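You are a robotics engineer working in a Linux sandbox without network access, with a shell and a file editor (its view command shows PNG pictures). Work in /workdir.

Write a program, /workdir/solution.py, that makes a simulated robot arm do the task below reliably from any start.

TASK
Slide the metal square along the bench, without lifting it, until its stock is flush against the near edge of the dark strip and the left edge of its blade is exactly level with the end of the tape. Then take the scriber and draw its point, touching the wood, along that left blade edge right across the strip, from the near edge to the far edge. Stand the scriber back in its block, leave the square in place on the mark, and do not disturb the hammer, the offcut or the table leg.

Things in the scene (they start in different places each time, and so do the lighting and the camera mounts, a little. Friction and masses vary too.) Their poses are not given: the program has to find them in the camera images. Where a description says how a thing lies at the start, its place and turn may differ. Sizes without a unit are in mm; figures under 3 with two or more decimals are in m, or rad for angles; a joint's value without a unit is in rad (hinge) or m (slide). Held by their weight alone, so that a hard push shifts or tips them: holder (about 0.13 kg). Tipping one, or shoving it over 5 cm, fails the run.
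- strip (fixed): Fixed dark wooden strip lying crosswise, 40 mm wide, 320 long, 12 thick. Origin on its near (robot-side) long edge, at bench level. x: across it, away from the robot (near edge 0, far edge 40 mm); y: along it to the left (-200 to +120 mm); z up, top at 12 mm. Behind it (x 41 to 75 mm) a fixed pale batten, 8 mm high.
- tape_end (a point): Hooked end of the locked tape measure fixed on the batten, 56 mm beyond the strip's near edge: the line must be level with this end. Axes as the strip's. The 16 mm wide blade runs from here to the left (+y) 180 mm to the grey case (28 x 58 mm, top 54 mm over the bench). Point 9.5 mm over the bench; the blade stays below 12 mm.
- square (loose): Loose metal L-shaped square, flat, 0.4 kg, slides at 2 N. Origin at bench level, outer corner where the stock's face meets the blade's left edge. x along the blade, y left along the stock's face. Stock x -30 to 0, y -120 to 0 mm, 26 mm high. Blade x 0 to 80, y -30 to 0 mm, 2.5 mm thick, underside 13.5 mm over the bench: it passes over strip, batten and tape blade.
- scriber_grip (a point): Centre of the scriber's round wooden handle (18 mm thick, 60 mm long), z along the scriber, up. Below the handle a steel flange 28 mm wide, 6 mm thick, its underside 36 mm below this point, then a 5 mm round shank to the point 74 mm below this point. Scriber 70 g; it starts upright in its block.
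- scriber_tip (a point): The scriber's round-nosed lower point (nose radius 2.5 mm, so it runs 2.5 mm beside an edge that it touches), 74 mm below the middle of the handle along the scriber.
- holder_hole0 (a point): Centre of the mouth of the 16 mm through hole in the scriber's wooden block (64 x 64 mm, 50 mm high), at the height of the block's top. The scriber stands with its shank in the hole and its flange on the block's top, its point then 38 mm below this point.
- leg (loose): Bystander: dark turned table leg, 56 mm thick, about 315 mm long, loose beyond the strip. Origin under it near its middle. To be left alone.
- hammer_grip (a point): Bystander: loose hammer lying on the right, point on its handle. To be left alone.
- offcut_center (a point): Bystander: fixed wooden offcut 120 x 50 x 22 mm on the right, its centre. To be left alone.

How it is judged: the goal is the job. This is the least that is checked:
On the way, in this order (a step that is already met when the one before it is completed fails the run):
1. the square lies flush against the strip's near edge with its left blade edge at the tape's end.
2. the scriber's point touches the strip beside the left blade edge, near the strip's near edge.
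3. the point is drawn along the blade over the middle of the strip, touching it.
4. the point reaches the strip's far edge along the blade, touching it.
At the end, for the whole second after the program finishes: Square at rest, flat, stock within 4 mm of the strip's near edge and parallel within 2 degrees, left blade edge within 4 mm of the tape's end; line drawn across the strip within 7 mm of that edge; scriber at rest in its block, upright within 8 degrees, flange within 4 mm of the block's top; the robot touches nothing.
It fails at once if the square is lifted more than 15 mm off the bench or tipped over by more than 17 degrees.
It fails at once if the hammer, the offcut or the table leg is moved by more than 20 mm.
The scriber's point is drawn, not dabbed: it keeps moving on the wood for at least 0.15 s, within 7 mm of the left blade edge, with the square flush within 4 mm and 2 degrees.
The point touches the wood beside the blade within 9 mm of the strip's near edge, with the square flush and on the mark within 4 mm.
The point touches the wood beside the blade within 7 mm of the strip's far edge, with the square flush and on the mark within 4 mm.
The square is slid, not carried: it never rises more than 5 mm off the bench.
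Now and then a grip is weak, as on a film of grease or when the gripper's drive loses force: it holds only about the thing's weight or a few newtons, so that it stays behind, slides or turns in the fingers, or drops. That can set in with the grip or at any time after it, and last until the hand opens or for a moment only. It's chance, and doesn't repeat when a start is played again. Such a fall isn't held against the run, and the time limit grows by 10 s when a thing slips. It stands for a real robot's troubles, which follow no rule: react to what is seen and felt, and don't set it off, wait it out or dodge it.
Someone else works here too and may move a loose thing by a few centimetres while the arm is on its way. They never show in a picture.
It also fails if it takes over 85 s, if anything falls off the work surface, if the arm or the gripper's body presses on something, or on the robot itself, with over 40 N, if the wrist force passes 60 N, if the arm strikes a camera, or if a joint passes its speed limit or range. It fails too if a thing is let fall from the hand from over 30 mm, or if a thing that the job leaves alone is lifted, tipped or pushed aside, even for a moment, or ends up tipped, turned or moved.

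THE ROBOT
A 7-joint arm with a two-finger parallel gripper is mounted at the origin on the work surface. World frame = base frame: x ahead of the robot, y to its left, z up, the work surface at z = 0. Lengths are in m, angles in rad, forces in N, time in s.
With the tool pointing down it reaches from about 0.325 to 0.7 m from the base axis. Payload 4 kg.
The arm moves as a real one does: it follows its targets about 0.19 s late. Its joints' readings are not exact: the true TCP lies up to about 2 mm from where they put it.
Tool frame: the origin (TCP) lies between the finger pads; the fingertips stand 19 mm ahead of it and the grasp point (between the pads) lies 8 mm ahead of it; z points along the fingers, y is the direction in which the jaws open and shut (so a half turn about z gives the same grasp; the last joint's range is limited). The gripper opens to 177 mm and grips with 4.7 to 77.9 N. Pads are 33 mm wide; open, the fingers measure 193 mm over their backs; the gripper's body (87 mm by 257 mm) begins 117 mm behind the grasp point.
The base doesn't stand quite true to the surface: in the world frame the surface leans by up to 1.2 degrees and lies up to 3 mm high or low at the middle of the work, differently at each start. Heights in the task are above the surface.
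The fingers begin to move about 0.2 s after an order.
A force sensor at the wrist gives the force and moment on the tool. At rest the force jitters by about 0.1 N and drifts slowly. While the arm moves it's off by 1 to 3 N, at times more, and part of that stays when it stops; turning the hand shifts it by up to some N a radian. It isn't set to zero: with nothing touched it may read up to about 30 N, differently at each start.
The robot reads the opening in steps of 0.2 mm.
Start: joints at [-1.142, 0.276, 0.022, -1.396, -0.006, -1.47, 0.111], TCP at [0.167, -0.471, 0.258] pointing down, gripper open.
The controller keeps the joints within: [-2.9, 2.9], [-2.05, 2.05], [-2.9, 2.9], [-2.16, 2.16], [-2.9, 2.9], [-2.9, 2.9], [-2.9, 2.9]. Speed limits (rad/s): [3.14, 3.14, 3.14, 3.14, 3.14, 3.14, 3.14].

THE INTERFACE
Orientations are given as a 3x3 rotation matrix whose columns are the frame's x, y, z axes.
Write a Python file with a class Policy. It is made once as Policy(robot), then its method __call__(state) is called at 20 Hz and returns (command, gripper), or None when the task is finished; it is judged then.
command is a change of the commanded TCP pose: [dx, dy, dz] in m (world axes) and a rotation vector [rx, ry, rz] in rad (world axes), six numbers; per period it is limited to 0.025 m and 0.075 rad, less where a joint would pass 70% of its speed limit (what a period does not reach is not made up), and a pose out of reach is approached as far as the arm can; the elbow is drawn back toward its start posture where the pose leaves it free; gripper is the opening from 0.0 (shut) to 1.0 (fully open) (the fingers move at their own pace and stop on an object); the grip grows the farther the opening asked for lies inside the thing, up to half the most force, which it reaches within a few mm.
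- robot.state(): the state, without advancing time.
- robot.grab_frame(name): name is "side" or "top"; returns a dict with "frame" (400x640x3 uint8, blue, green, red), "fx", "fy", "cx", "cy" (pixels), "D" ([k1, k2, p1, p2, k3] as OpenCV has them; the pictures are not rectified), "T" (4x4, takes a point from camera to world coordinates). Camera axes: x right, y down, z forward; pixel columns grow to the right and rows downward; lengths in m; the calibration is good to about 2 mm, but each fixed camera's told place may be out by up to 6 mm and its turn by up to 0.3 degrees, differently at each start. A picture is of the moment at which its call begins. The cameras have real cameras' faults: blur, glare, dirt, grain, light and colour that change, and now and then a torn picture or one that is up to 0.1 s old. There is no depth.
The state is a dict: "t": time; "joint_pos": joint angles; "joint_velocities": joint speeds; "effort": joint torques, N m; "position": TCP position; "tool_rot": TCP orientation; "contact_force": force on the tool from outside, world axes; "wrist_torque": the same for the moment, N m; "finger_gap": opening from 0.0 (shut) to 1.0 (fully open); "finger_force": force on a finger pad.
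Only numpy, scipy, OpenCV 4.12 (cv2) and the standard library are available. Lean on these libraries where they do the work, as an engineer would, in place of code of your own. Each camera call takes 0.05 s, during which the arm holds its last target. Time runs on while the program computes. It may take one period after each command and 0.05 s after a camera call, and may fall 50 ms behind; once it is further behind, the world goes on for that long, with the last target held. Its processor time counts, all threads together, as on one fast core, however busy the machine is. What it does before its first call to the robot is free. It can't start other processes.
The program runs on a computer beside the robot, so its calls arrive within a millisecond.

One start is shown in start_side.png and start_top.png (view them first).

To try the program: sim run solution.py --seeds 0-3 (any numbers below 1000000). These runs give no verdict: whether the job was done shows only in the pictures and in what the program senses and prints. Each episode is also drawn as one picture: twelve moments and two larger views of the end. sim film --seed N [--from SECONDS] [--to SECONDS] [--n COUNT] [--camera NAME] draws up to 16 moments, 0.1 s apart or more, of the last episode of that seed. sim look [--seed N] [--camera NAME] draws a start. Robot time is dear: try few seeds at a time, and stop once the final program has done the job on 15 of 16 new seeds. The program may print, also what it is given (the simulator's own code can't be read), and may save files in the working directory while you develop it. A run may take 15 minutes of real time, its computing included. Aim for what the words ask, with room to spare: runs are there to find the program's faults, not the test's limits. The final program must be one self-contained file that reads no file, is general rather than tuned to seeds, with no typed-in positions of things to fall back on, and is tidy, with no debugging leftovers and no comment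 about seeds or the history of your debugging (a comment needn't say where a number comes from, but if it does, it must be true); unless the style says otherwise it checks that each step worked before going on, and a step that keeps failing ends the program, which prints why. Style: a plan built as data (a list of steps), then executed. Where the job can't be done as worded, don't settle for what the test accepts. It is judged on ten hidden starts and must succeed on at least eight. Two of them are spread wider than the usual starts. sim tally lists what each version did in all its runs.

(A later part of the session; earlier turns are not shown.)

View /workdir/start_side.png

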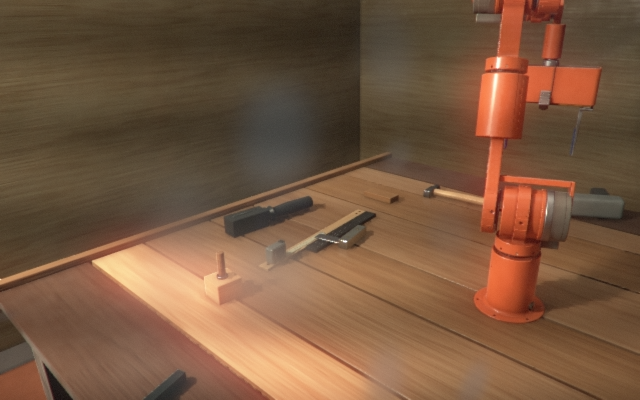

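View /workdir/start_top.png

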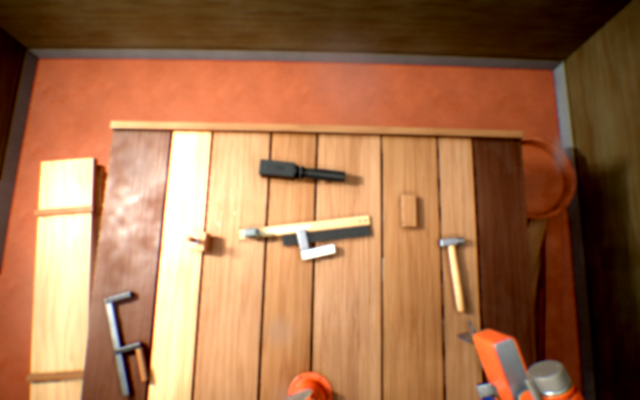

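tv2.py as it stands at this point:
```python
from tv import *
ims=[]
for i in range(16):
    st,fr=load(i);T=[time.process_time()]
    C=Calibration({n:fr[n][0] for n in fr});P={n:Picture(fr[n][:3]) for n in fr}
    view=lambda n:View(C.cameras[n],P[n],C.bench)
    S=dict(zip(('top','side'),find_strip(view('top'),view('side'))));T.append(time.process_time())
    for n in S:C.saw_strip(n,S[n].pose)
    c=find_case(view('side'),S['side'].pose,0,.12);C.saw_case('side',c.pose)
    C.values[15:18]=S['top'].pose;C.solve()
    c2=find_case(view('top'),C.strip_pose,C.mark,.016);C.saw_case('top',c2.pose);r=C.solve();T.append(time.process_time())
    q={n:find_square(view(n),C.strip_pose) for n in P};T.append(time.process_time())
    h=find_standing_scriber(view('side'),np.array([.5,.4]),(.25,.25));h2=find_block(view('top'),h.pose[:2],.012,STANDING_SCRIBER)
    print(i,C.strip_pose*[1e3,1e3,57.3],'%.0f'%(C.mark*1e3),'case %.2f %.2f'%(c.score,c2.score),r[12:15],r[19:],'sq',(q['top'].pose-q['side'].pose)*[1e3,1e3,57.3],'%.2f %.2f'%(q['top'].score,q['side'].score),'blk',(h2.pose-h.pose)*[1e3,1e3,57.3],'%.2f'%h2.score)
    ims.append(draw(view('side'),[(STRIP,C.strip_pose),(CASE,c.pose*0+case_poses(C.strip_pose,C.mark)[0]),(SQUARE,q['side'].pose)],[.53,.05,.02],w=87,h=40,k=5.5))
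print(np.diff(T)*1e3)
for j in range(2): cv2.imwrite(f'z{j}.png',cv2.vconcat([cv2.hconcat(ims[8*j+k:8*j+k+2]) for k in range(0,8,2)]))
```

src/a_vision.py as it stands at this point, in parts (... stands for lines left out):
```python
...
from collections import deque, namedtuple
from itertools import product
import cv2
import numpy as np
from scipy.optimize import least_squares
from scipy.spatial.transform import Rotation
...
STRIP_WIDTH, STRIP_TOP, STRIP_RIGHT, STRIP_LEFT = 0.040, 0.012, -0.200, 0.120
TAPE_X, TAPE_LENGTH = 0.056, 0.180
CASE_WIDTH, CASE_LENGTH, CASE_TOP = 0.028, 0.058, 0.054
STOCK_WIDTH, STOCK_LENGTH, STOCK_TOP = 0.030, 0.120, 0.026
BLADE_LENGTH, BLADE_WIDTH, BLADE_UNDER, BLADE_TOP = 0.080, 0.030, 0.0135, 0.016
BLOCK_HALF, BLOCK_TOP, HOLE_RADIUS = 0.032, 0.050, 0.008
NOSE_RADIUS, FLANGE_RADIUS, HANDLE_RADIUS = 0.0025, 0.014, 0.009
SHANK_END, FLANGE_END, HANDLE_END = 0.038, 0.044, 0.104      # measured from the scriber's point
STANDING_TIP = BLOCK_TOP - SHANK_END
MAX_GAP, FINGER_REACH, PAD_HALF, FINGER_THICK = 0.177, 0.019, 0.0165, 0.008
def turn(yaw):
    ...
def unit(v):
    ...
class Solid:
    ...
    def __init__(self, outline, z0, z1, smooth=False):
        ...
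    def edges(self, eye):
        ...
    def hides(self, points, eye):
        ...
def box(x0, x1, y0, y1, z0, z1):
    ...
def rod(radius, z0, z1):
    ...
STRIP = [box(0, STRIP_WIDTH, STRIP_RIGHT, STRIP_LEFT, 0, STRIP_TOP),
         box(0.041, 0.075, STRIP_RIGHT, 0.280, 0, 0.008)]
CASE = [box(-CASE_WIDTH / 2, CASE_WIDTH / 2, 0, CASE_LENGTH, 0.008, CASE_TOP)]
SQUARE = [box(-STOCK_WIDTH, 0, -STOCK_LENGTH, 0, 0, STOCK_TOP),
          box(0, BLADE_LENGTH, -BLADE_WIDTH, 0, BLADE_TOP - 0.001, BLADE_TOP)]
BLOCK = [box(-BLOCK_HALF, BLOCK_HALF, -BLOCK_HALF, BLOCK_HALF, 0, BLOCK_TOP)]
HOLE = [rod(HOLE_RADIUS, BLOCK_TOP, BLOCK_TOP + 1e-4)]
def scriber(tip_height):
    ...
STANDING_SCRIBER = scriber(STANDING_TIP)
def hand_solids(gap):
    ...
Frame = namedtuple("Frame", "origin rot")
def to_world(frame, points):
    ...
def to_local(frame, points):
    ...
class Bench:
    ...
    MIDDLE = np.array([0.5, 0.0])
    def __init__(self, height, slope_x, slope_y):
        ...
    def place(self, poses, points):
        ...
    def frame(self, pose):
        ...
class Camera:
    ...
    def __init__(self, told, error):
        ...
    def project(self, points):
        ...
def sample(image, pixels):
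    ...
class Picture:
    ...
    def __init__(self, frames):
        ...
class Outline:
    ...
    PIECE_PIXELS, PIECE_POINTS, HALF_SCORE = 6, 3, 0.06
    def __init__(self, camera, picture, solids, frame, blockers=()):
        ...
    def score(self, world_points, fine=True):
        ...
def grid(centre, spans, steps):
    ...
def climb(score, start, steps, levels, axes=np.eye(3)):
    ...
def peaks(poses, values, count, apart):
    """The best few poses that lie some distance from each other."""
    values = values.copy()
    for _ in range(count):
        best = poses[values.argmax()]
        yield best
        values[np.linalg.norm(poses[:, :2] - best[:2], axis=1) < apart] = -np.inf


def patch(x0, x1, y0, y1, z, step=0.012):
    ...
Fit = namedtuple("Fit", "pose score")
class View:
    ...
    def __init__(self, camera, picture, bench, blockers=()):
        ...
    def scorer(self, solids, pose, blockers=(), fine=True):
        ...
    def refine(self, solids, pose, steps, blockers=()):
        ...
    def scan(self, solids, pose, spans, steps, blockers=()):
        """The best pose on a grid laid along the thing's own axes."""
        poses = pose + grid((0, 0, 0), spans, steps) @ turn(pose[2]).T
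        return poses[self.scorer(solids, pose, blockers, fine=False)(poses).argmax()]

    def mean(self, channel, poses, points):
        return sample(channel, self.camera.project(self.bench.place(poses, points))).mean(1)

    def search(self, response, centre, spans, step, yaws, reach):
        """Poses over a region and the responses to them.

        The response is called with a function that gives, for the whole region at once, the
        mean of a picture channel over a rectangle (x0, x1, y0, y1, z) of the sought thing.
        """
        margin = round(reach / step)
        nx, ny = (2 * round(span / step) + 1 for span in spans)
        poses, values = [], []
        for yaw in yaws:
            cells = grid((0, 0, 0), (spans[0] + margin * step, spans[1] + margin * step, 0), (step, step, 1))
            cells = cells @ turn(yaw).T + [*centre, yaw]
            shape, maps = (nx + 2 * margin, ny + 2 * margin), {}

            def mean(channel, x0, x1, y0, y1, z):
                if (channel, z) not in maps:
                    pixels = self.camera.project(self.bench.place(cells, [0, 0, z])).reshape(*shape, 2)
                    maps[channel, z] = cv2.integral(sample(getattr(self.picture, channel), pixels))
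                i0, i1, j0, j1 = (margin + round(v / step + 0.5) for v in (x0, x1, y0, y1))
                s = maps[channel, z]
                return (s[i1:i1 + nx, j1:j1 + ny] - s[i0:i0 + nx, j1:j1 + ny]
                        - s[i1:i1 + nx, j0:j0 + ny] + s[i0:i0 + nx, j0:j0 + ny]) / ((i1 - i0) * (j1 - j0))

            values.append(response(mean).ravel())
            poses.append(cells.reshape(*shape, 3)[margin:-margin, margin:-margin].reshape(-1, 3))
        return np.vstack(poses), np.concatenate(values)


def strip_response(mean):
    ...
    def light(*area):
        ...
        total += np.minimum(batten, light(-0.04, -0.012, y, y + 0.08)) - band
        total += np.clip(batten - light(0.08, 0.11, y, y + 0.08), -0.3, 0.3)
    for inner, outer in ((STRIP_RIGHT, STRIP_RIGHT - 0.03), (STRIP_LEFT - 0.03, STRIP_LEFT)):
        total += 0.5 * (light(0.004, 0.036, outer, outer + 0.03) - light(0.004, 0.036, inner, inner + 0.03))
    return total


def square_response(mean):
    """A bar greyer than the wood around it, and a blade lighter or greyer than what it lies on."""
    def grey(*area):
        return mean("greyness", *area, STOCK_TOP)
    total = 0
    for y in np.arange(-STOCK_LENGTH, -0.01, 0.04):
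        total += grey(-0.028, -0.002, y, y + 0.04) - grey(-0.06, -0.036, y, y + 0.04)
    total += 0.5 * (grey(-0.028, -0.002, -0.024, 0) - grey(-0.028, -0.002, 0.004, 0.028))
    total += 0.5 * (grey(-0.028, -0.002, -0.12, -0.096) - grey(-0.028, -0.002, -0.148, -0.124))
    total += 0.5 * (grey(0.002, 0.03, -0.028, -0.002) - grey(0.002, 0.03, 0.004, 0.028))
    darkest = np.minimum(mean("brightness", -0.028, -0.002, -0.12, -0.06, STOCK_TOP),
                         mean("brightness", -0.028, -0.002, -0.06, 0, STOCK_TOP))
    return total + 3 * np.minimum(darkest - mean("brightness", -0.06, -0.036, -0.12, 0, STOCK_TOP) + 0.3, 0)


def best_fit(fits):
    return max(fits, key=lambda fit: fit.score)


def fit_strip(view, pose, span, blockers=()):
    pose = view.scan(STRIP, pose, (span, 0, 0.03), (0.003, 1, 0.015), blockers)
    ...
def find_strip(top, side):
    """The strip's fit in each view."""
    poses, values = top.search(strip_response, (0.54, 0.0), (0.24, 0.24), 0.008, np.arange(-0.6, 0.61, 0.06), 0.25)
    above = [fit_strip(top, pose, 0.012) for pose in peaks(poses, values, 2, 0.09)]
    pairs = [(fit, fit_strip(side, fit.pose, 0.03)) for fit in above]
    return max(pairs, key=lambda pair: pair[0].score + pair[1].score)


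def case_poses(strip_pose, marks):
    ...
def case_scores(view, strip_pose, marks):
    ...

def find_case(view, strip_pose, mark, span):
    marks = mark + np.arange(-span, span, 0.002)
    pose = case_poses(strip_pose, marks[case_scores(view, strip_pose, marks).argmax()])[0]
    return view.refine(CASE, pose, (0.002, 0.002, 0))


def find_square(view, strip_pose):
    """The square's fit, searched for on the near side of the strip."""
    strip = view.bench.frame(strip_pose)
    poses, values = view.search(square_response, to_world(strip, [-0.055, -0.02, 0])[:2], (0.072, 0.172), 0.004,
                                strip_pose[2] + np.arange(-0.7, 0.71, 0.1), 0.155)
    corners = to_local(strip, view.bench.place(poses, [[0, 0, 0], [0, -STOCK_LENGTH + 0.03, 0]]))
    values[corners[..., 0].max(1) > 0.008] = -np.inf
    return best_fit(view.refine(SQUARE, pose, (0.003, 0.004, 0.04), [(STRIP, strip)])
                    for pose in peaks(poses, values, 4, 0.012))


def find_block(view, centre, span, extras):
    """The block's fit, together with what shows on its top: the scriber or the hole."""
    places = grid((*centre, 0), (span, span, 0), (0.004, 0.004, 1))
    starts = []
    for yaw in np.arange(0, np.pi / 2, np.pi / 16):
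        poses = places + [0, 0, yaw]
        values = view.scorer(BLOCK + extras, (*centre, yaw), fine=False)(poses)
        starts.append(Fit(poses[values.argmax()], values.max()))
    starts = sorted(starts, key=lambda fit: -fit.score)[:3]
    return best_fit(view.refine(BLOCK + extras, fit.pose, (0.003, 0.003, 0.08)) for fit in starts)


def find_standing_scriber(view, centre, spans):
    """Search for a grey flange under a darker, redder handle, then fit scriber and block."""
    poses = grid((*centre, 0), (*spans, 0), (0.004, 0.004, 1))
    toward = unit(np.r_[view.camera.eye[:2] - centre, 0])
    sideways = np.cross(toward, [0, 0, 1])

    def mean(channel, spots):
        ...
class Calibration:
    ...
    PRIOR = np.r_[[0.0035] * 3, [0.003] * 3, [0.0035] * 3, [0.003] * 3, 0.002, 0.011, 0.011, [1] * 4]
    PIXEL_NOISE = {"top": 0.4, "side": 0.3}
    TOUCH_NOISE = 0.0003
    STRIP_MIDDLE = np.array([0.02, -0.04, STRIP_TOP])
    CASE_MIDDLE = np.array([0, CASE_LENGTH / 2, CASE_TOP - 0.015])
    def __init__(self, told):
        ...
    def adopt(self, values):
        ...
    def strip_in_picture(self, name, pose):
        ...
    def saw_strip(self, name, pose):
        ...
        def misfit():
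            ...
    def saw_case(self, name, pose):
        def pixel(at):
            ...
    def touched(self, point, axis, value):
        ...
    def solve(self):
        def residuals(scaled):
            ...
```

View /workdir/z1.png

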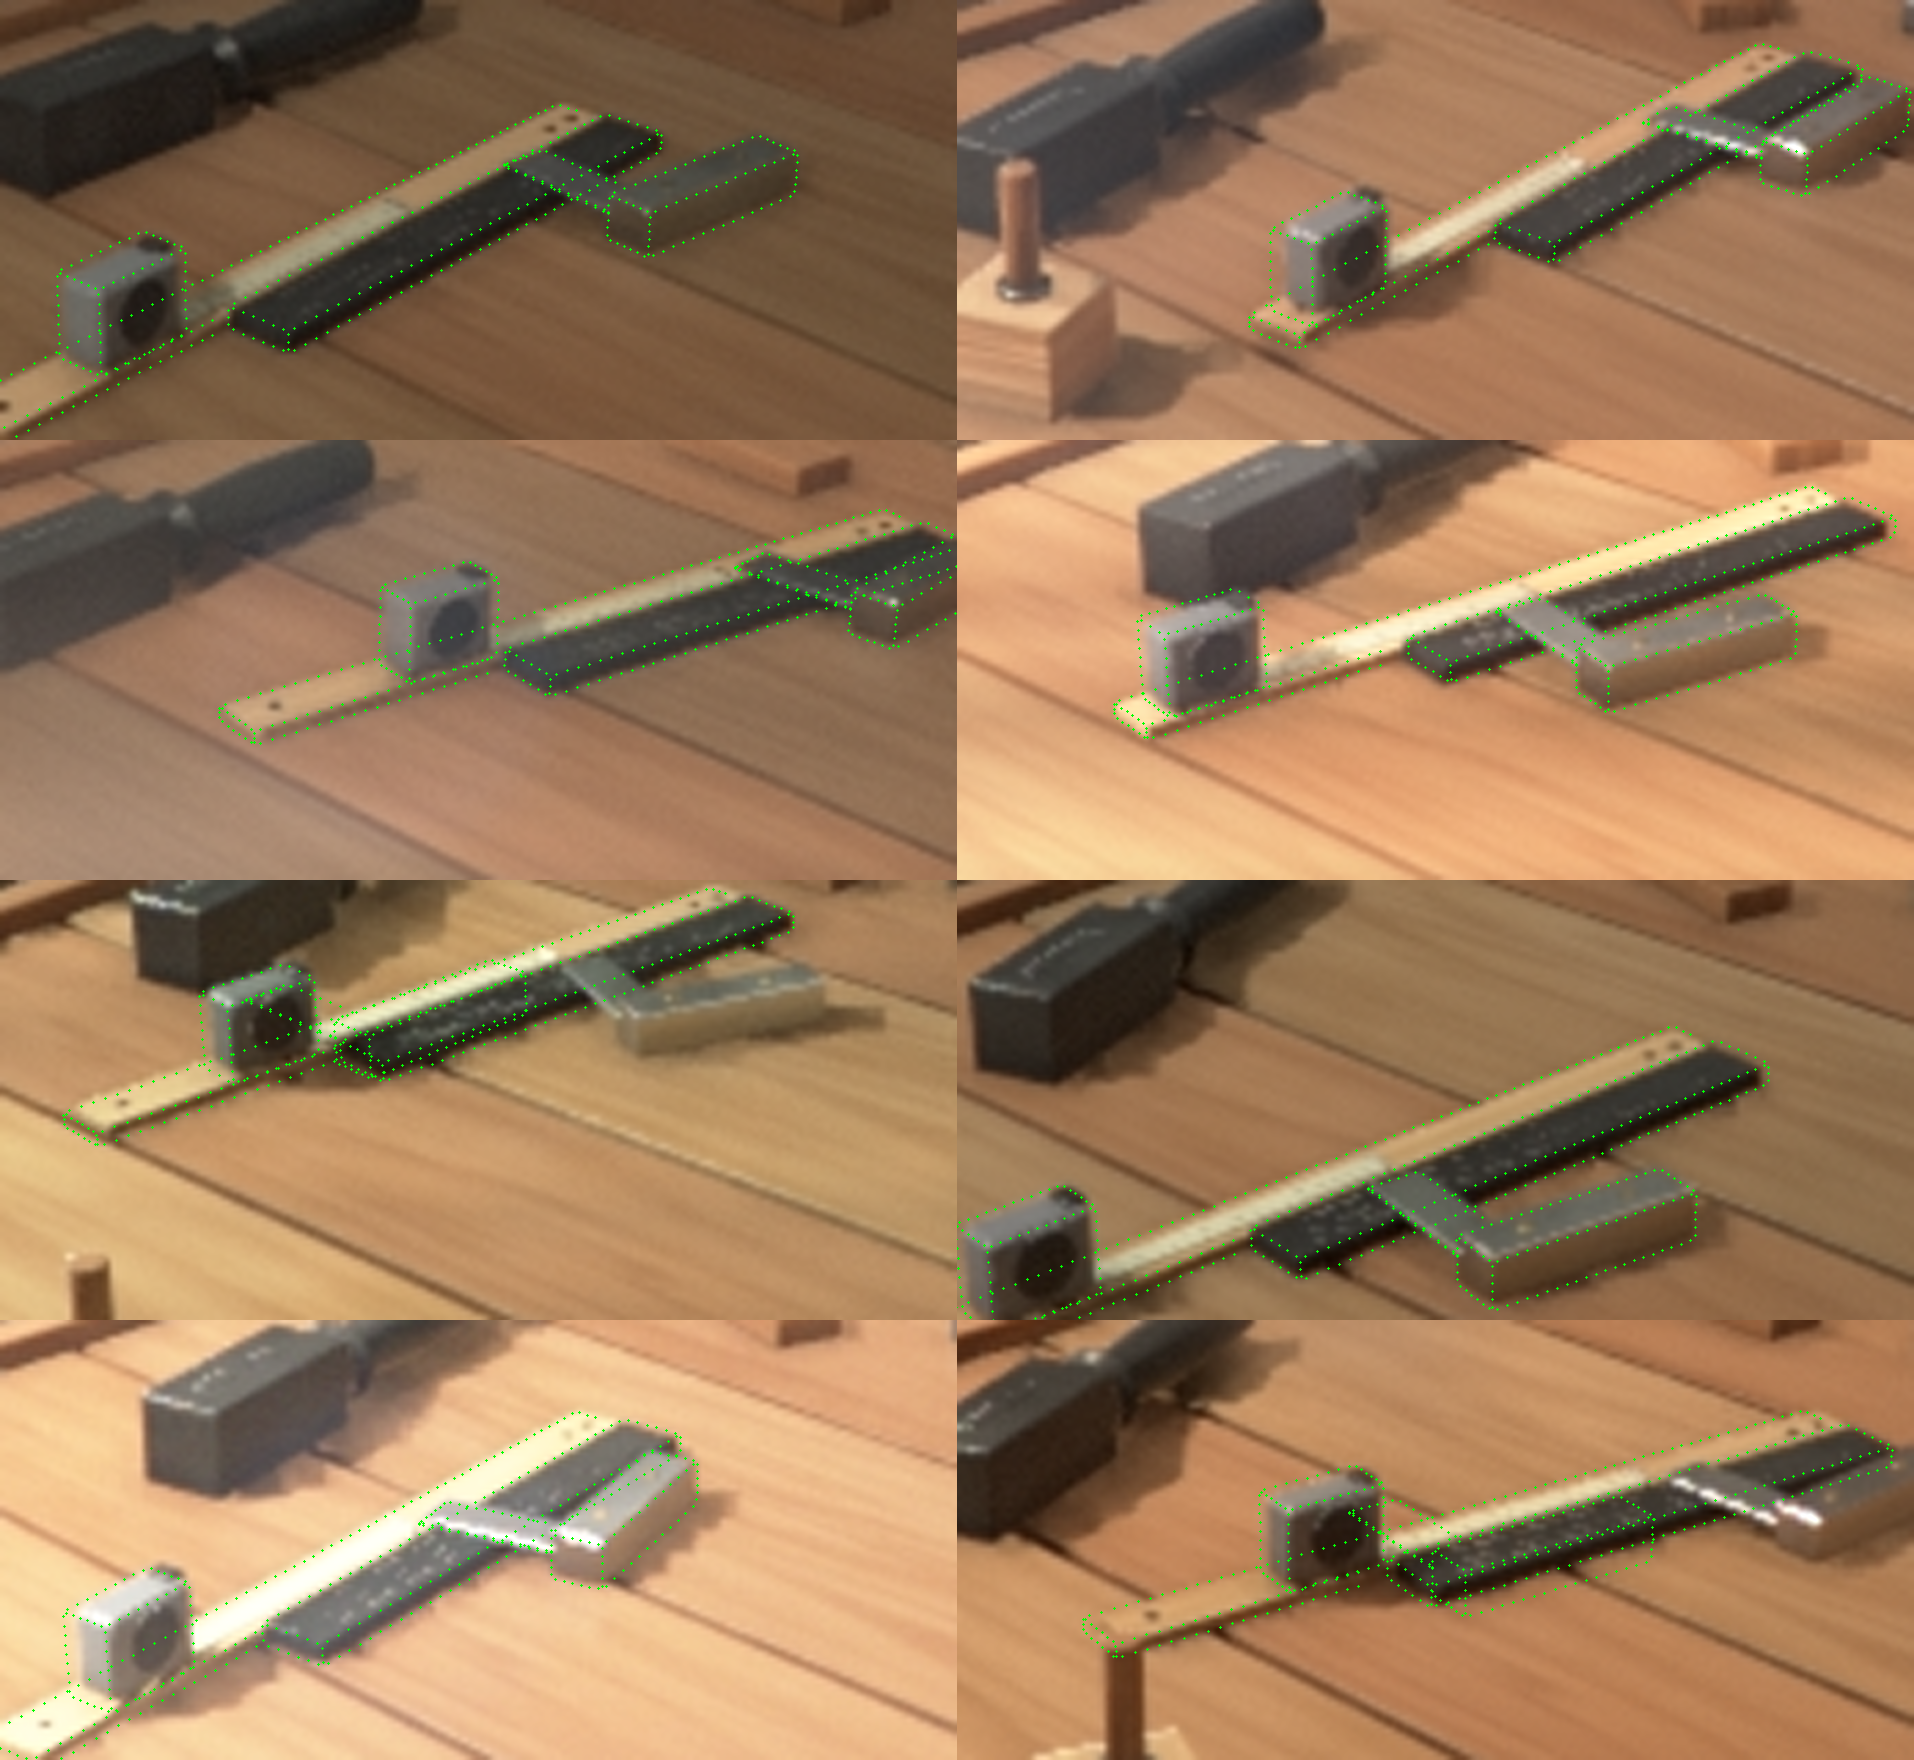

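```bash
cd /workdir; python3 - <<'E'
s=open('src/a_vision.py').read()
def rep(a,b):
    global s
    assert a in s,a
    s=s.replace(a,b)
a=s.index("def square_response"); b=s.index("def best_fit")
s=s[:a]+'''def square_response(mean):
    """A bar of metal with wood behind it and at its ends, and a blade at its left end."""
    def metal(*area):
        return mean("metal", *area, STOCK_TOP)
    total = 0
    for y in np.arange(-STOCK_LENGTH, -0.01, 0.04):
        total += metal(-0.028, -0.002, y, y + 0.04) - metal(-0.06, -0.036, y, y + 0.04)
    total += 0.5 * (metal(-0.028, -0.002, -0.024, 0) - metal(-0.028, -0.002, 0.004, 0.028))
    total += 0.5 * (metal(-0.028, -0.002, -0.12, -0.096) - metal(-0.028, -0.002, -0.148, -0.124))
    return total + 0.5 * (metal(0.002, 0.03, -0.028, -0.002) - metal(0.002, 0.03, 0.012, 0.036))


'''+s[b:]
a=s.index("def find_square"); b=s.index("def find_block")
s=s[:a]+'''def find_square(view, strip_pose):
    """The square's fit, searched for on the near side of the strip."""
    strip, picture = view.bench.frame(strip_pose), view.picture

    def typical(channel, x0, x1, z):
        points = to_world(strip, patch(x0, x1, STRIP_RIGHT, STRIP_LEFT, z))
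        return np.median(sample(channel, view.camera.project(points)[None]))

    def in_strip(poses):
        corners = to_local(strip, view.bench.place(poses, [[0, 0, 0], [0, 0.03 - STOCK_LENGTH, 0]]))
        return corners[..., 0].max(1) > 0.012

    dark, wood = typical(picture.brightness, 0.008, 0.032, STRIP_TOP), typical(picture.brightness, -0.15, 0, 0)
    metal = (picture.greyness - typical(picture.greyness, -0.15, 0, 0)) * np.clip(
        3 * (picture.brightness - dark) / (wood - dark) - 0.6, 0, 1)
    poses, values = view.search(square_response, {"metal": metal}, to_world(strip, [-0.055, -0.03, 0])[:2],
                                (0.072, 0.16), 0.004, strip_pose[2] + np.arange(-0.7, 0.71, 0.1), 0.155)
    keep = values > 0.6 * values.max()
    poses, values = poses[keep], np.where(in_strip(poses[keep]), 0, values[keep])
    fits = [view.refine(SQUARE, pose, (0.003, 0.004, 0.04), [(STRIP, strip)]) for pose in peaks(poses, values, 4, 0.012)]
    return best_fit(Fit(fit.pose, 0.0) if in_strip(fit.pose)[0] else fit for fit in fits)


'''+s[b:]
rep("def search(self, response, centre,","def search(self, response, channels, centre,")
rep("getattr(self.picture, channel)","channels[channel]")
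rep("top.search(strip_response, (0.54, 0.0), (0.24, 0.24), 0.008, np.arange","top.search(strip_response, {\"brightness\": top.picture.brightness}, (0.54, 0.0), (0.24, 0.24),\n                               0.008, np.arange")
rep('''        best = poses[values.argmax()]
        yield best''','''        if values.max() == -np.inf:
            return
        best = poses[values.argmax()]
        yield best''')
open('src/a_vision.py','w').write(s)
E
OMP_NUM_THREADS=1 python3 tv2.py | sed 's/case.*sq/sq/'
cat > src/b_arm.py <<'E'


# ---------------------------------------------------------------- the arm

PERIOD = 0.05
DOWN = np.diag([1.0, -1.0, -1.0])       # tool pointing down, jaws along y
X, Y, Z = np.eye(3)


class StepFailed(Exception):
    """A step's check did not pass; `resume` may name the step to go on from."""

    def __init__(self, reason, resume=None):
        super().__init__(reason)
        self.resume = resume


def rotvec(rot):
    return Rotation.from_matrix(rot).as_rotvec()


def rotation(vector):
    return Rotation.from_rotvec(vector).as_matrix()


class Arm:
    """Moves the point midway between the fingertips. Motions are generators, one yield a period."""

    LAG = 0.185
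    SPEED, ACCELERATION, TURN_SPEED = 0.42, 1.2, 1.2

    def __init__(self, state):
        self.sense(state)
        self.goal, self.goal_rot, self.opening = self.point.copy(), self.rot.copy(), self.gap
        self.sent = state["position"].copy(), self.rot.copy()
        self.trail = deque([(self.goal.copy(), self.goal_rot)] * 5, maxlen=5)
        self.bias, self.bias_samples = np.zeros(6), 2
        self.pressing = None        # direction of a contact, in which lagging is no servo error

    def sense(self, state):
        self.time, self.rot = state["t"], np.array(state["tool_rot"])
        self.point = state["position"] + FINGER_REACH * self.rot[:, 2]
        self.force = np.array(state["contact_force"])
        self.gap, self.pad_force = state["finger_gap"] * MAX_GAP, state["finger_force"]

    def hand(self):
        return hand_solids(self.gap), Frame(self.point - FINGER_REACH * self.rot[:, 2], self.rot)

    def command(self):
        """The period's command. At low speed, feedback works against joint friction and offsets."""
        (old, old_rot), (newer, _) = self.trail[1], self.trail[2]
        error = np.r_[0.7 * old + 0.3 * newer - self.point, rotvec(old_rot @ self.rot.T)]
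        slow = (np.linalg.norm(self.goal - self.trail[0][0]) < 0.012
                and np.linalg.norm(rotvec(self.goal_rot @ self.trail[0][1].T)) < 0.02)
        if not slow:
            error[:] = 0
        elif self.pressing is not None:
            error[:3] -= self.pressing * (error[:3] @ self.pressing)
        else:
            self.bias_samples += 1
            self.bias += error * max(2 / self.bias_samples ** 1.3, 0.01)
        self.trail.append((self.goal.copy(), self.goal_rot))
        rot = rotation(self.bias[3:]) @ self.goal_rot
        tcp = self.goal + self.bias[:3] + FEEDBACK * np.clip(error[:3], -0.003, 0.003) - FINGER_REACH * rot[:, 2]
        step, spin = tcp - self.sent[0], rotvec(rot @ self.sent[1].T)
        step *= min(1, 0.0245 / (np.linalg.norm(step) + 1e-12))
        spin *= min(1, 0.073 / (np.linalg.norm(spin) + 1e-12))
        self.sent = self.sent[0] + step, rotation(spin) @ self.sent[1]
        return np.r_[step, spin], float(np.clip(self.opening / MAX_GAP, 0, 1))

    def wait(self, seconds):
        for _ in range(round(seconds / PERIOD)):
            yield

    def move(self, point, rot=None, speed=SPEED):
        """A straight move with smooth ends."""
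        start, start_rot = self.goal.copy(), self.goal_rot
        spin = np.zeros(3) if rot is None else rotvec(rot @ start_rot.T)
        length, angle = np.linalg.norm(point - start), np.linalg.norm(spin)
        ramp = max(0.1, min(speed / self.ACCELERATION, np.sqrt(length / self.ACCELERATION)), min(0.3, angle))
        cruise = max(length / speed, angle / self.TURN_SPEED, ramp)
        times = (np.arange(np.ceil((cruise + ramp) / PERIOD)) + 0.5) * PERIOD
        rates = np.clip(np.minimum(times, cruise + ramp - times), 0, ramp)
        for share in np.cumsum(rates) / rates.sum():
            self.goal, self.goal_rot = start + share * (point - start), rotation(share * spin) @ start_rot
            yield

    def settle(self, tolerance=0.0015, patience=1.0):
        """Wait until the arm has caught up with its goal."""
        yield from self.wait(0.2)
        for _ in range(round(patience / PERIOD)):
            if np.linalg.norm(self.goal - self.point) < tolerance:
                return
            yield

    def jaws(self, opening, patience=1.2):
        """Set the opening and wait until the fingers are there or have stopped on something."""
        self.opening = opening
        for tick in range(round(patience / PERIOD)):
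            before = self.gap
            yield
            if abs(self.gap - opening) < 0.0015 or (tick > 6 and abs(self.gap - before) < 0.0003):
                return

    def probe(self, direction, distance, speed=0.015, threshold=2.5):
        """Creep along until something resists; returns where that was, or None."""
        zero, start = self.force @ direction, self.goal.copy()
        while (self.goal - start) @ direction < distance + speed * self.LAG:
            self.goal = self.goal + direction * speed * PERIOD
            yield
            resistance = zero - self.force @ direction
            if resistance > threshold:
                contact = self.point.copy()
                self.goal = self.goal + direction * ((contact - self.goal) @ direction - 0.002)
                self.trail.extend([(self.goal.copy(), self.goal_rot)] * 5)
                return contact
            zero -= 0.1 * np.clip(resistance, -0.5, 0.5)
        return None


FEEDBACK = 0.8
E
cat > src/c_job.py <<'E'


# ---------------------------------------------------------------- the job

class Job:
    """The steps of the work, and what is known of the scene."""

    SAFE_HEIGHT, OVER_SCRIBER = 0.100, 0.140    # fingertip heights for travel
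    PUSH_HEIGHT, PUSH_GAP = 0.008, 0.060
    PUSH_X = -STOCK_WIDTH - PAD_HALF            # fingers' place when they hold the stock flush
    GRIP_HEIGHT = 0.060
    CLEARANCE = 0.0007                          # between the scriber's shank and the blade
    SCRIBE_FORCE, SCRIBE_SPEED = 7.0, 0.014

    def __init__(self, robot, arm):
        self.robot, self.arm = robot, arm
        self.cal = self.first_pictures = None
        self.square_y = None        # the left blade edge, along the strip
        self.block = None           # the block's pose
        self.tip = None             # the held scriber's point, in the tool frame from the fingertips

    # ---- helpers

    def at(self, x, y, z):
        """World position of a place given in the strip's frame."""
        return to_world(self.cal.strip, [x, y, z])

    def where(self, point=None):
        """The fingertips' place, or another point's, in the strip's frame."""
        return to_local(self.cal.strip, self.arm.point if point is None else point)

    def axis(self, direction):
        return self.cal.strip.rot @ direction

    def go(self, x=None, y=None, z=None, speed=Arm.SPEED):
        """Move to a place in the strip's frame, jaws along the strip; None keeps a coordinate."""
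        place = [old if new is None else new for old, new in zip(self.where(self.arm.goal), (x, y, z))]
        yield from self.arm.move(self.at(*place), self.cal.strip.rot @ DOWN, speed)

    def travel(self, x, y, height):
        if self.where(self.arm.goal)[2] < height - 0.002:
            yield from self.go(z=height)
        yield from self.go(x, y, height)

    def picture(self, name):
        return Picture([self.robot.grab_frame(name) for _ in range(3)])

    def view(self, name, picture=None):
        if picture is not None:
            return View(self.cal.cameras[name], picture, self.cal.bench)
        return View(self.cal.cameras[name], self.picture(name), self.cal.bench, [self.arm.hand()])

    def touch_bench(self, doubt):
        yield from self.go(z=doubt + 0.003, speed=0.25)
        yield from self.arm.settle(0.003)
        contact = yield from self.arm.probe(-self.axis(Z), 2 * doubt + 0.004, 0.018)
        if contact is None:
            raise StepFailed("the bench was not felt")
        self.cal.touched(contact, 2, 0.0)
        note("bench", self.cal.values[12:15] * 1e3)

    def see_square(self, view):
        """The square's origin and turn in the strip's frame."""
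        fit = find_square(view, self.cal.strip_pose)
        if fit.score < 0.45:
            raise StepFailed("the square is not to be seen")
        x, y, _ = self.where(self.cal.bench.frame(fit.pose).origin)
        note("square", x * 1e3, (y - self.cal.mark) * 1e3, np.degrees(fit.pose[2] - self.cal.strip_pose[2]), fit.score)
        return x, y, fit.pose[2] - self.cal.strip_pose[2]

    def refit_fixtures(self):
        for name, picture in self.first_pictures.items():
            view = self.view(name, picture)
            self.cal.saw_strip(name, fit_strip(view, self.cal.strip_pose, 0.006).pose)
            case = find_case(view, self.cal.strip_pose, self.cal.mark, 0.012)
            if case.score > 0.42:
                self.cal.saw_case(name, case.pose)
        r = self.cal.solve()
        note("refit", r, self.cal.strip_pose * 1e3, self.cal.mark * 1e3)

    # ---- steps

    def survey(self):
        self.cal = Calibration({name: self.robot.grab_frame(name) for name in ("top", "side")})
        self.first_pictures = {name: self.picture(name) for name in ("top", "side")}
        top, side = (self.view(name, self.first_pictures[name]) for name in ("top", "side"))
        from_top, from_side = find_strip(top, side)
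        case = find_case(side, from_side.pose, 0.0, 0.12)
        if min(from_top.score, from_side.score, case.score) < 0.35:
            raise StepFailed("the strip and the tape case are not both to be seen")
        self.cal.saw_strip("top", from_top.pose)
        self.cal.saw_strip("side", from_side.pose)
        self.cal.saw_case("side", case.pose)
        self.cal.adopt(np.r_[np.zeros(15), from_top.pose, 0])
        self.cal.solve()
        note("survey", self.cal.strip_pose * 1e3, self.cal.mark * 1e3)
        yield

    def feel_bench(self):
        self.arm.opening = 0.0
        near = max(-0.17, 0.36 - self.cal.strip_pose[0])
        yield from self.travel(near, 0.09, self.SAFE_HEIGHT)
        yield from self.touch_bench(0.008)
        yield from self.go(z=0.03)
        yield from self.go(-0.005, 0.165)
        yield from self.touch_bench(0.006)

    def feel_tape_case(self):
        arm, gap = self.arm, CASE_LENGTH + 0.032
        arm.opening = gap
        yield from self.go(z=0.075)
        yield from self.go(TAPE_X, self.cal.mark + TAPE_LENGTH + CASE_LENGTH / 2)
        yield from arm.jaws(gap)
        yield from self.go(z=0.028, speed=0.15)
        yield from self.go(y=self.where(arm.goal)[1] + 0.005)
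        yield from arm.settle(0.002)
        contact = yield from arm.probe(self.axis(Y), 0.025)
        if contact is None:
            raise StepFailed("the tape case was not felt")
        note("case", self.where(contact)[1] * 1e3 - arm.gap * 500 - 180, self.cal.mark * 1e3, arm.gap * 1e3, arm.pad_force)
        self.cal.touched(contact - self.axis(Y) * arm.gap / 2, 1, TAPE_LENGTH)
        #DEV_CASE
        yield from self.go(y=self.where(arm.goal)[1] - 0.006)
        yield from self.go(z=self.SAFE_HEIGHT)

    def reach_behind_square(self):
        x, y, yaw = self.see_square(self.view("side", self.first_pictures["side"]))
        self.arm.opening = self.PUSH_GAP
        yield from self.travel(x - 0.06, y - 0.055, self.SAFE_HEIGHT)
        yield from self.arm.settle(0.004)
        x, y, yaw = self.see_square(self.view("side"))
        back = np.array([[-STOCK_WIDTH, along, 0] for along in (-0.005, -0.055, -0.105)]) @ turn(yaw).T + [x, y, 0]
        self.square_y = back[1, 1] + 0.055
        yield from self.go(back[:, 0].min() - PAD_HALF - 0.014, back[1, 1], 0.06)
        yield from self.touch_bench(0.005)
        yield from self.go(z=self.PUSH_HEIGHT)

    def press_stock(self, doubt):
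        """Push the stock from behind with both fingers until the strip stops it."""
        yield from self.go(x=self.PUSH_X - doubt, speed=0.06)
        yield from self.arm.wait(0.15)
        contact = yield from self.arm.probe(self.axis(X), 2 * doubt, threshold=6.0)
        if contact is None:
            raise StepFailed("the stock did not come up against the strip")
        note("press", self.where(contact)[0] * 1e3 - self.PUSH_X * 1e3, (self.where(contact)[1] - self.where(self.arm.goal)[1]) * 1e3)
        return contact

    def push_square_flush(self):
        contact = yield from self.press_stock(0.011)
        self.cal.touched(contact, 0, self.PUSH_X)
        self.refit_fixtures()

    def slide_square_to_mark(self):
        arm, centre = self.arm, self.cal.mark - STOCK_LENGTH / 2
        yield from self.go(self.PUSH_X - 0.005, self.square_y - STOCK_LENGTH / 2)
        yield from arm.jaws(STOCK_LENGTH + 0.030)
        yield from self.go(x=-PAD_HALF - 0.006, speed=0.1)
        arm.opening = STOCK_LENGTH + 0.004
        yield from self.go(y=centre, speed=0.06)
        yield from arm.settle(0.001)
        arm.opening = STOCK_LENGTH - 0.001
        yield from arm.wait(0.35)
        yield from arm.settle(0.0005, 0.8)
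        note("caged", (self.where()[1] - centre) * 1e3, arm.gap * 1e3, arm.pad_force)
        if abs(arm.gap - STOCK_LENGTH) > 0.002 or arm.pad_force < 0.5:
            raise StepFailed("the stock is not between the fingers")
        arm.opening = STOCK_LENGTH + 0.012
        yield from arm.wait(0.2)
        self.square_y = self.where()[1] + STOCK_LENGTH / 2
        note("released", (self.square_y - self.cal.mark) * 1e3)
        yield from arm.wait(0.1)

    def seat_square(self):
        yield from self.go(self.PUSH_X - 0.008, speed=0.15)
        yield from self.arm.wait(0.1)
        yield from self.arm.jaws(self.PUSH_GAP)
        contact = yield from self.press_stock(0.004)
        yield from self.go(x=self.PUSH_X - 0.008)

    def take_scriber(self):
        arm = self.arm
        fit = find_standing_scriber(self.view("side", self.first_pictures["side"]), np.array([0.5, 0.4]), (0.25, 0.25))
        x, y, _ = self.where(self.cal.bench.frame(fit.pose).origin)
        arm.opening = 0.06
        yield from self.travel(x, y, self.OVER_SCRIBER)
        yield from arm.settle(0.003)
        view = self.view("side")
        fit = find_standing_scriber(view, fit.pose[:2], (0.08, 0.08))
        note("block", fit.pose * 1e3, fit.score)
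        self.see_square(view)
        self.see_square(self.view("top"))
        self.block = fit.pose
        x, y, _ = self.where(self.cal.bench.frame(fit.pose).origin)
        yield from self.go(x, y)
        yield from self.go(z=self.GRIP_HEIGHT, speed=0.2)
        arm.opening = 0.034
        yield from arm.settle(0.001)
        while arm.opening > 0.008:
            arm.opening -= 0.002
            yield
        yield from arm.wait(0.3)
        note("grip", arm.gap * 1e3, arm.pad_force)
        self.grip_point = arm.point.copy()
        self.tip = np.array([0, 0, self.where()[2] - STANDING_TIP])
        self.picture("side")
        yield from self.go(z=self.OVER_SCRIBER, speed=0.2)
        yield from arm.settle(0.003)
        self.picture("side")

    def tip_place(self):
        return self.where(self.arm.point + self.arm.rot @ self.tip)

    def scribe(self):
        arm = self.arm
        y = self.square_y + NOSE_RADIUS + self.CLEARANCE
        yield from self.travel(0.001, y, self.OVER_SCRIBER)
        yield from self.go(z=self.tip[2] + 0.035)
        yield from arm.settle(0.003)
        self.picture("side")
        yield from self.go(z=self.tip[2] + BLADE_TOP + 0.004)
        yield from arm.settle(0.0007)
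        zero = arm.force.copy()
        contact = yield from arm.probe(-self.axis(Z), 0.012, 0.008, 1.5)
        note("landed", (self.tip_place() - [0, self.square_y, 0]) * 1e3)
        arm.pressing = up = self.axis(Z)
        arm.goal = arm.goal - up * 0.0025
        arm.trail.extend([(arm.goal.copy(), arm.goal_rot)] * 5)
        for tick in range(120):
            force = (arm.force - zero) @ up
            arm.goal = arm.goal + up * np.clip(0.00003 * (force - self.SCRIBE_FORCE), -0.0003, 0.0005)
            if tick > 5:
                arm.goal = arm.goal + self.axis(X) * self.SCRIBE_SPEED * PERIOD
            note("  draw", (self.tip_place() - [0, self.square_y, 0]) * 1e3, self.cal.strip.rot.T @ (arm.force - zero), self.where(arm.goal)[2] * 1e3 - self.where()[2] * 1e3, arm.pad_force)
            if self.tip_place()[0] > STRIP_WIDTH - 0.001:
                break
            yield
        yield from self.go(z=self.tip[2] + 0.035)
        arm.pressing = None

    def stow_scriber(self):
        arm = self.arm
        x, y, _ = self.where(self.grip_point)
        yield from self.travel(x, y, self.OVER_SCRIBER)
        yield from arm.settle(0.003)
        fit = find_block(self.view("side"), self.block[:2], 0.06, HOLE)
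        note("block", fit.pose * 1e3, fit.score)
        yield from self.go(z=self.tip[2] + BLOCK_TOP + 0.005)
        yield from arm.settle(0.001)
        contact = yield from arm.probe(-self.axis(Z), 0.010)
        if contact is not None:
            raise StepFailed("missed the hole")
        yield from self.go(z=self.tip[2] + STANDING_TIP + 0.005, speed=0.06)
        yield from arm.wait(0.15)
        contact = yield from arm.probe(-self.axis(Z), 0.012, 0.012, 2.0)
        note("seated", self.tip_place() * 1e3, contact is not None)
        yield from arm.jaws(0.05)
        yield from self.go(z=self.OVER_SCRIBER)
        yield from arm.settle(0.003)

    def inspect(self):
        view = self.view("side")
        fit = find_standing_scriber(view, self.block[:2], (0.08, 0.08))
        note("block", fit.pose * 1e3, fit.score)
        self.see_square(view)
        self.see_square(self.view("top"))
        yield


Step = namedtuple("Step", "name action tries")

PLAN = [
    Step("survey", Job.survey, 1),
    Step("feel the bench", Job.feel_bench, 1),
    Step("feel the tape case", Job.feel_tape_case, 1),
    Step("reach behind the square", Job.reach_behind_square, 1),
    Step("push the square flush", Job.push_square_flush, 1),
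    Step("slide the square to the mark", Job.slide_square_to_mark, 1),
    Step("seat the square", Job.seat_square, 1),
    Step("take the scriber", Job.take_scriber, 1),
    Step("scribe", Job.scribe, 1),
    Step("stow the scriber", Job.stow_scriber, 1),
    Step("inspect", Job.inspect, 1),
]


def execute(plan, job):
    for step in plan:
        note("==", step.name)
        try:
            yield from step.action(job)
        except StepFailed as failure:
            print(f"{step.name}: {failure}")
            return


class Policy:
    def __init__(self, robot):
        self.robot, self.arm, self.work = robot, None, None

    def __call__(self, state):
        if self.arm is None:
            self.arm = Arm(state)
            self.job = Job(self.robot, self.arm)
            self.work = execute(PLAN, self.job)
        self.arm.sense(state)
        for _ in self.work:
            return self.arm.command()
        return None
E
cat > src/z_dev.py <<'E'


import pickle
_D = dict(log=[], pics=[], notes=[], pol=None)
def note(*a):
    with np.printoptions(precision=2, suppress=True, linewidth=250):
        s = "%5.1f " % _D['pol'].arm.time + " ".join("%.2f" % v if isinstance(v, (float, np.floating)) else str(v) for v in a)
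    _D['notes'].append(s)
    if not a[0].startswith("  "): print(s)
_pic = Job.picture
def _picture(self, name):
    fr = [self.robot.grab_frame(name) for _ in range(3)]
    _D['pics'].append(dict(name=name, t=self.arm.time, frames=fr, cal=self.cal.values.copy(), point=self.arm.point, rot=self.arm.rot, gap=self.arm.gap, tip=None if self.tip is None else np.array(self.tip), step=[n for n in _D['notes'] if '==' in n][-1]))
    pickle.dump(_D['pics'][-1], open('data/r_%s_p%02d.pkl' % (_key(), len(_D['pics'])), 'wb'))
    return Picture(fr)
Job.picture = _picture
def _key():
    return "%06d" % int(abs(_D['pol'].job.cal.told['top']['T'][:3, 3].sum()) * 1e9 % 1e6)
_P = Policy
class Policy(_P):
    def __call__(self, state):
        _D['pol'] = self
        out = _P.__call__(self, state)
        _D['log'].append(np.r_[state['t'], self.arm.point, self.arm.goal, self.arm.force, self.arm.gap, self.arm.opening, self.arm.pad_force, self.arm.bias, state['wrist_torque'], state['joint_pos']])
        if len(_D['log']) == 1: print('key', _key())
        if out is None or len(_D['log']) % 20 == 0:
            pickle.dump((np.array(_D['log']), _D['notes'], self.job.cal.values), open('data/r_%s.pkl' % _key(), 'wb'))
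        return out
E
cat > mk.sh <<'E'
cat src/a_vision.py src/b_arm.py src/c_job.py src/z_dev.py > dev.py
E
sh mk.sh; python3 - <<'E'
s=open('/workdir/dev.py').read()
s=s.replace("        #DEV_CASE\n","""        yield from self.go(y=self.where(arm.goal)[1] - 0.024)
        yield from arm.settle(0.002)
        contact = yield from arm.probe(-self.axis(Y), 0.025)
        note("case other", self.where(contact)[1] * 1e3 + arm.gap * 500 - 238, self.cal.mark * 1e3, arm.gap * 1e3, arm.pad_force)
        yield from self.go(y=self.where(arm.goal)[1] + 0.016)
""")
open('/workdir/dev.py','w').write(s)
E
sim run dev.py --seeds 3
```

```text
0 [565.5 -61.6 -11.2] 25 sq [-1.6 -6.7  1.4] 0.83 0.71 blk [-7.5 -4.3 -1.9] 0.52
1 [578.  131.4  10. ] -29 sq [ 3.1  1.  -1.9] 0.85 0.67 blk [ -2.9   4.5 -85.8] 0.59
2 [580.1 -34.7  -9.9] 3 sq [ 4.   0.1 -0.4] 0.86 0.73 blk [-5.  -4.2  5.5] 0.53
3 [567.3 -70.1   1.7] -27 sq [6.1 0.1 0.3] 0.86 0.73 blk [ 3.8  3.7 -4. ] 0.62
4 [566.7 -69.7  -9.8] -34 sq [ 5.3  6.2 -0.4] 0.87 0.73 blk [ 0.2 11.7 -8.8] 0.64
5 [530.1  88.   -5.8] -31 sq [ 5.2  0.1 -0. ] 0.85 0.69 blk [-0.5  6.  -6.5] 0.63
6 [567.3  99.6  -2.3] -4 sq [-1.6 -2.1  1.1] 0.86 0.67 blk [  7.3  -9.8 -29.4] 0.47
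7 [490.1 -10.5  -5.9] 24 sq [ 0.9 -8.3  1.1] 0.84 0.67 blk [ -1.9 -14.6 -11.5] 0.59
8 [535.9  73.3   6.4] -32 sq [2.2 3.8 0.3] 0.91 0.67 blk [ 3.3  3.2 -2.3] 0.63
9 [ 501.7 -113.6    6.2] 31 sq [ 4.3 -5.6 -1. ] 0.61 0.70 blk [  3.8  -7.  -13. ] 0.25
10 [ 492.1 -100.7   -8.5] -56 sq [ 2.7 -3.4 -0.4] 0.74 0.63 blk [-7.1 -0.7 -9. ] 0.51
11 [516.6 -83.8 -10.5] 28 sq [ 0.4 -6.9 -1.8] 0.47 0.70 blk [-73.   38.1 -22.5] 0.02
12 [606.6 -84.9  -7.7] -46 sq [6.4 2.4 1.1] 0.82 0.67 blk [ 4.4 -1.1  3.4] 0.65
13 [467.   78.1  -6.1] 26 sq [-1.1  2.2  0.6] 0.85 0.70 blk [-5.   4.4 -5. ] 0.51
14 [536.7  53.1   8.1] -12 sq [2.1 2.3 0.3] 0.85 0.68 blk [-6.7 12.8 91. ] 0.57
15 [487.1 -39.3 -10.4] -59 sq [4.4 1.  0.4] 0.83 0.71 blk [-0.6  6.1 -6.3] 0.61
[186.6  52.4  89.5]
seed 3: ran (44.71 s, 0.56 s of it while the program computed)
  peaks (forces smoothed over 0.04 s; joint_speed as a share of its limit): {'wrist_N': 17.26, 'joint_speed': 0.31}
  printed:
      0.0 == survey
      0.0 survey [567.52 -69.83  30.41] -25.21
    key 729873
      0.6 == feel the bench
      4.1 bench [-3.25 13.16  0.45]
      6.3 bench [-2.27 22.46  2.99]
      6.3 == feel the tape case
      9.6 case -21.69 -24.16 90.07 0.37
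     10.8 case other -23.80 -23.65 90.07 2.00
     11.8 == reach behind the square
     11.8 square -50.45 22.26 -3.15 0.74
     13.0 square -50.91 22.82 -3.06 0.72
     14.8 bench [-2.46 21.27  5.7 ]
     15.0 == push the square flush
     17.3 press -1.18 0.06
     17.3 refit [ 0.25 -0.81 -0.47 -0.88 -0.18  0.13 -0.52 -0.02 -0.14 -0.05  0.48 -0.78 -1.23  1.93  0.55  0.57 -0.07  0.04 -0.02 -0.34  0.07 -0.07  0.03 -0.03  1.76 -0.    0.9  -1.6  -0.41 -0.81 -0.59  1.14  1.81 -0.13] [566.2  -73.39  38.67] -18.72
     17.3 == slide the square to the mark
     20.8 caged 0.12 119.68 26.43
     21.0 released 0.04
     21.1 == seat the square
     23.2 press -0.26 0.28
     23.4 == take the scriber
     25.8 block [551.74 319.4  166.67] 0.70
     25.8 square -2.34 0.87 0.19 0.69
     25.8 square -2.93 -7.50 2.10 0.83
     28.3 grip 17.23 38.95
     29.3 == scribe
     33.2 landed [ 0.97  3.18 11.71]
     36.7 == stow the scriber
     38.7 block [551.59 320.05 169.37] 0.73
     41.7 seated [  0.63 393.18  12.01] True
     43.0 == inspect
     43.0 block [552.14 319.68 186.03] 0.70
     43.0 square -2.08 1.19 -0.00 0.69
     43.0 square -2.93 -7.50 2.10 0.83
seed 3 drawn, picture: /workdir/pics/film_19_3.png
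1 run
```

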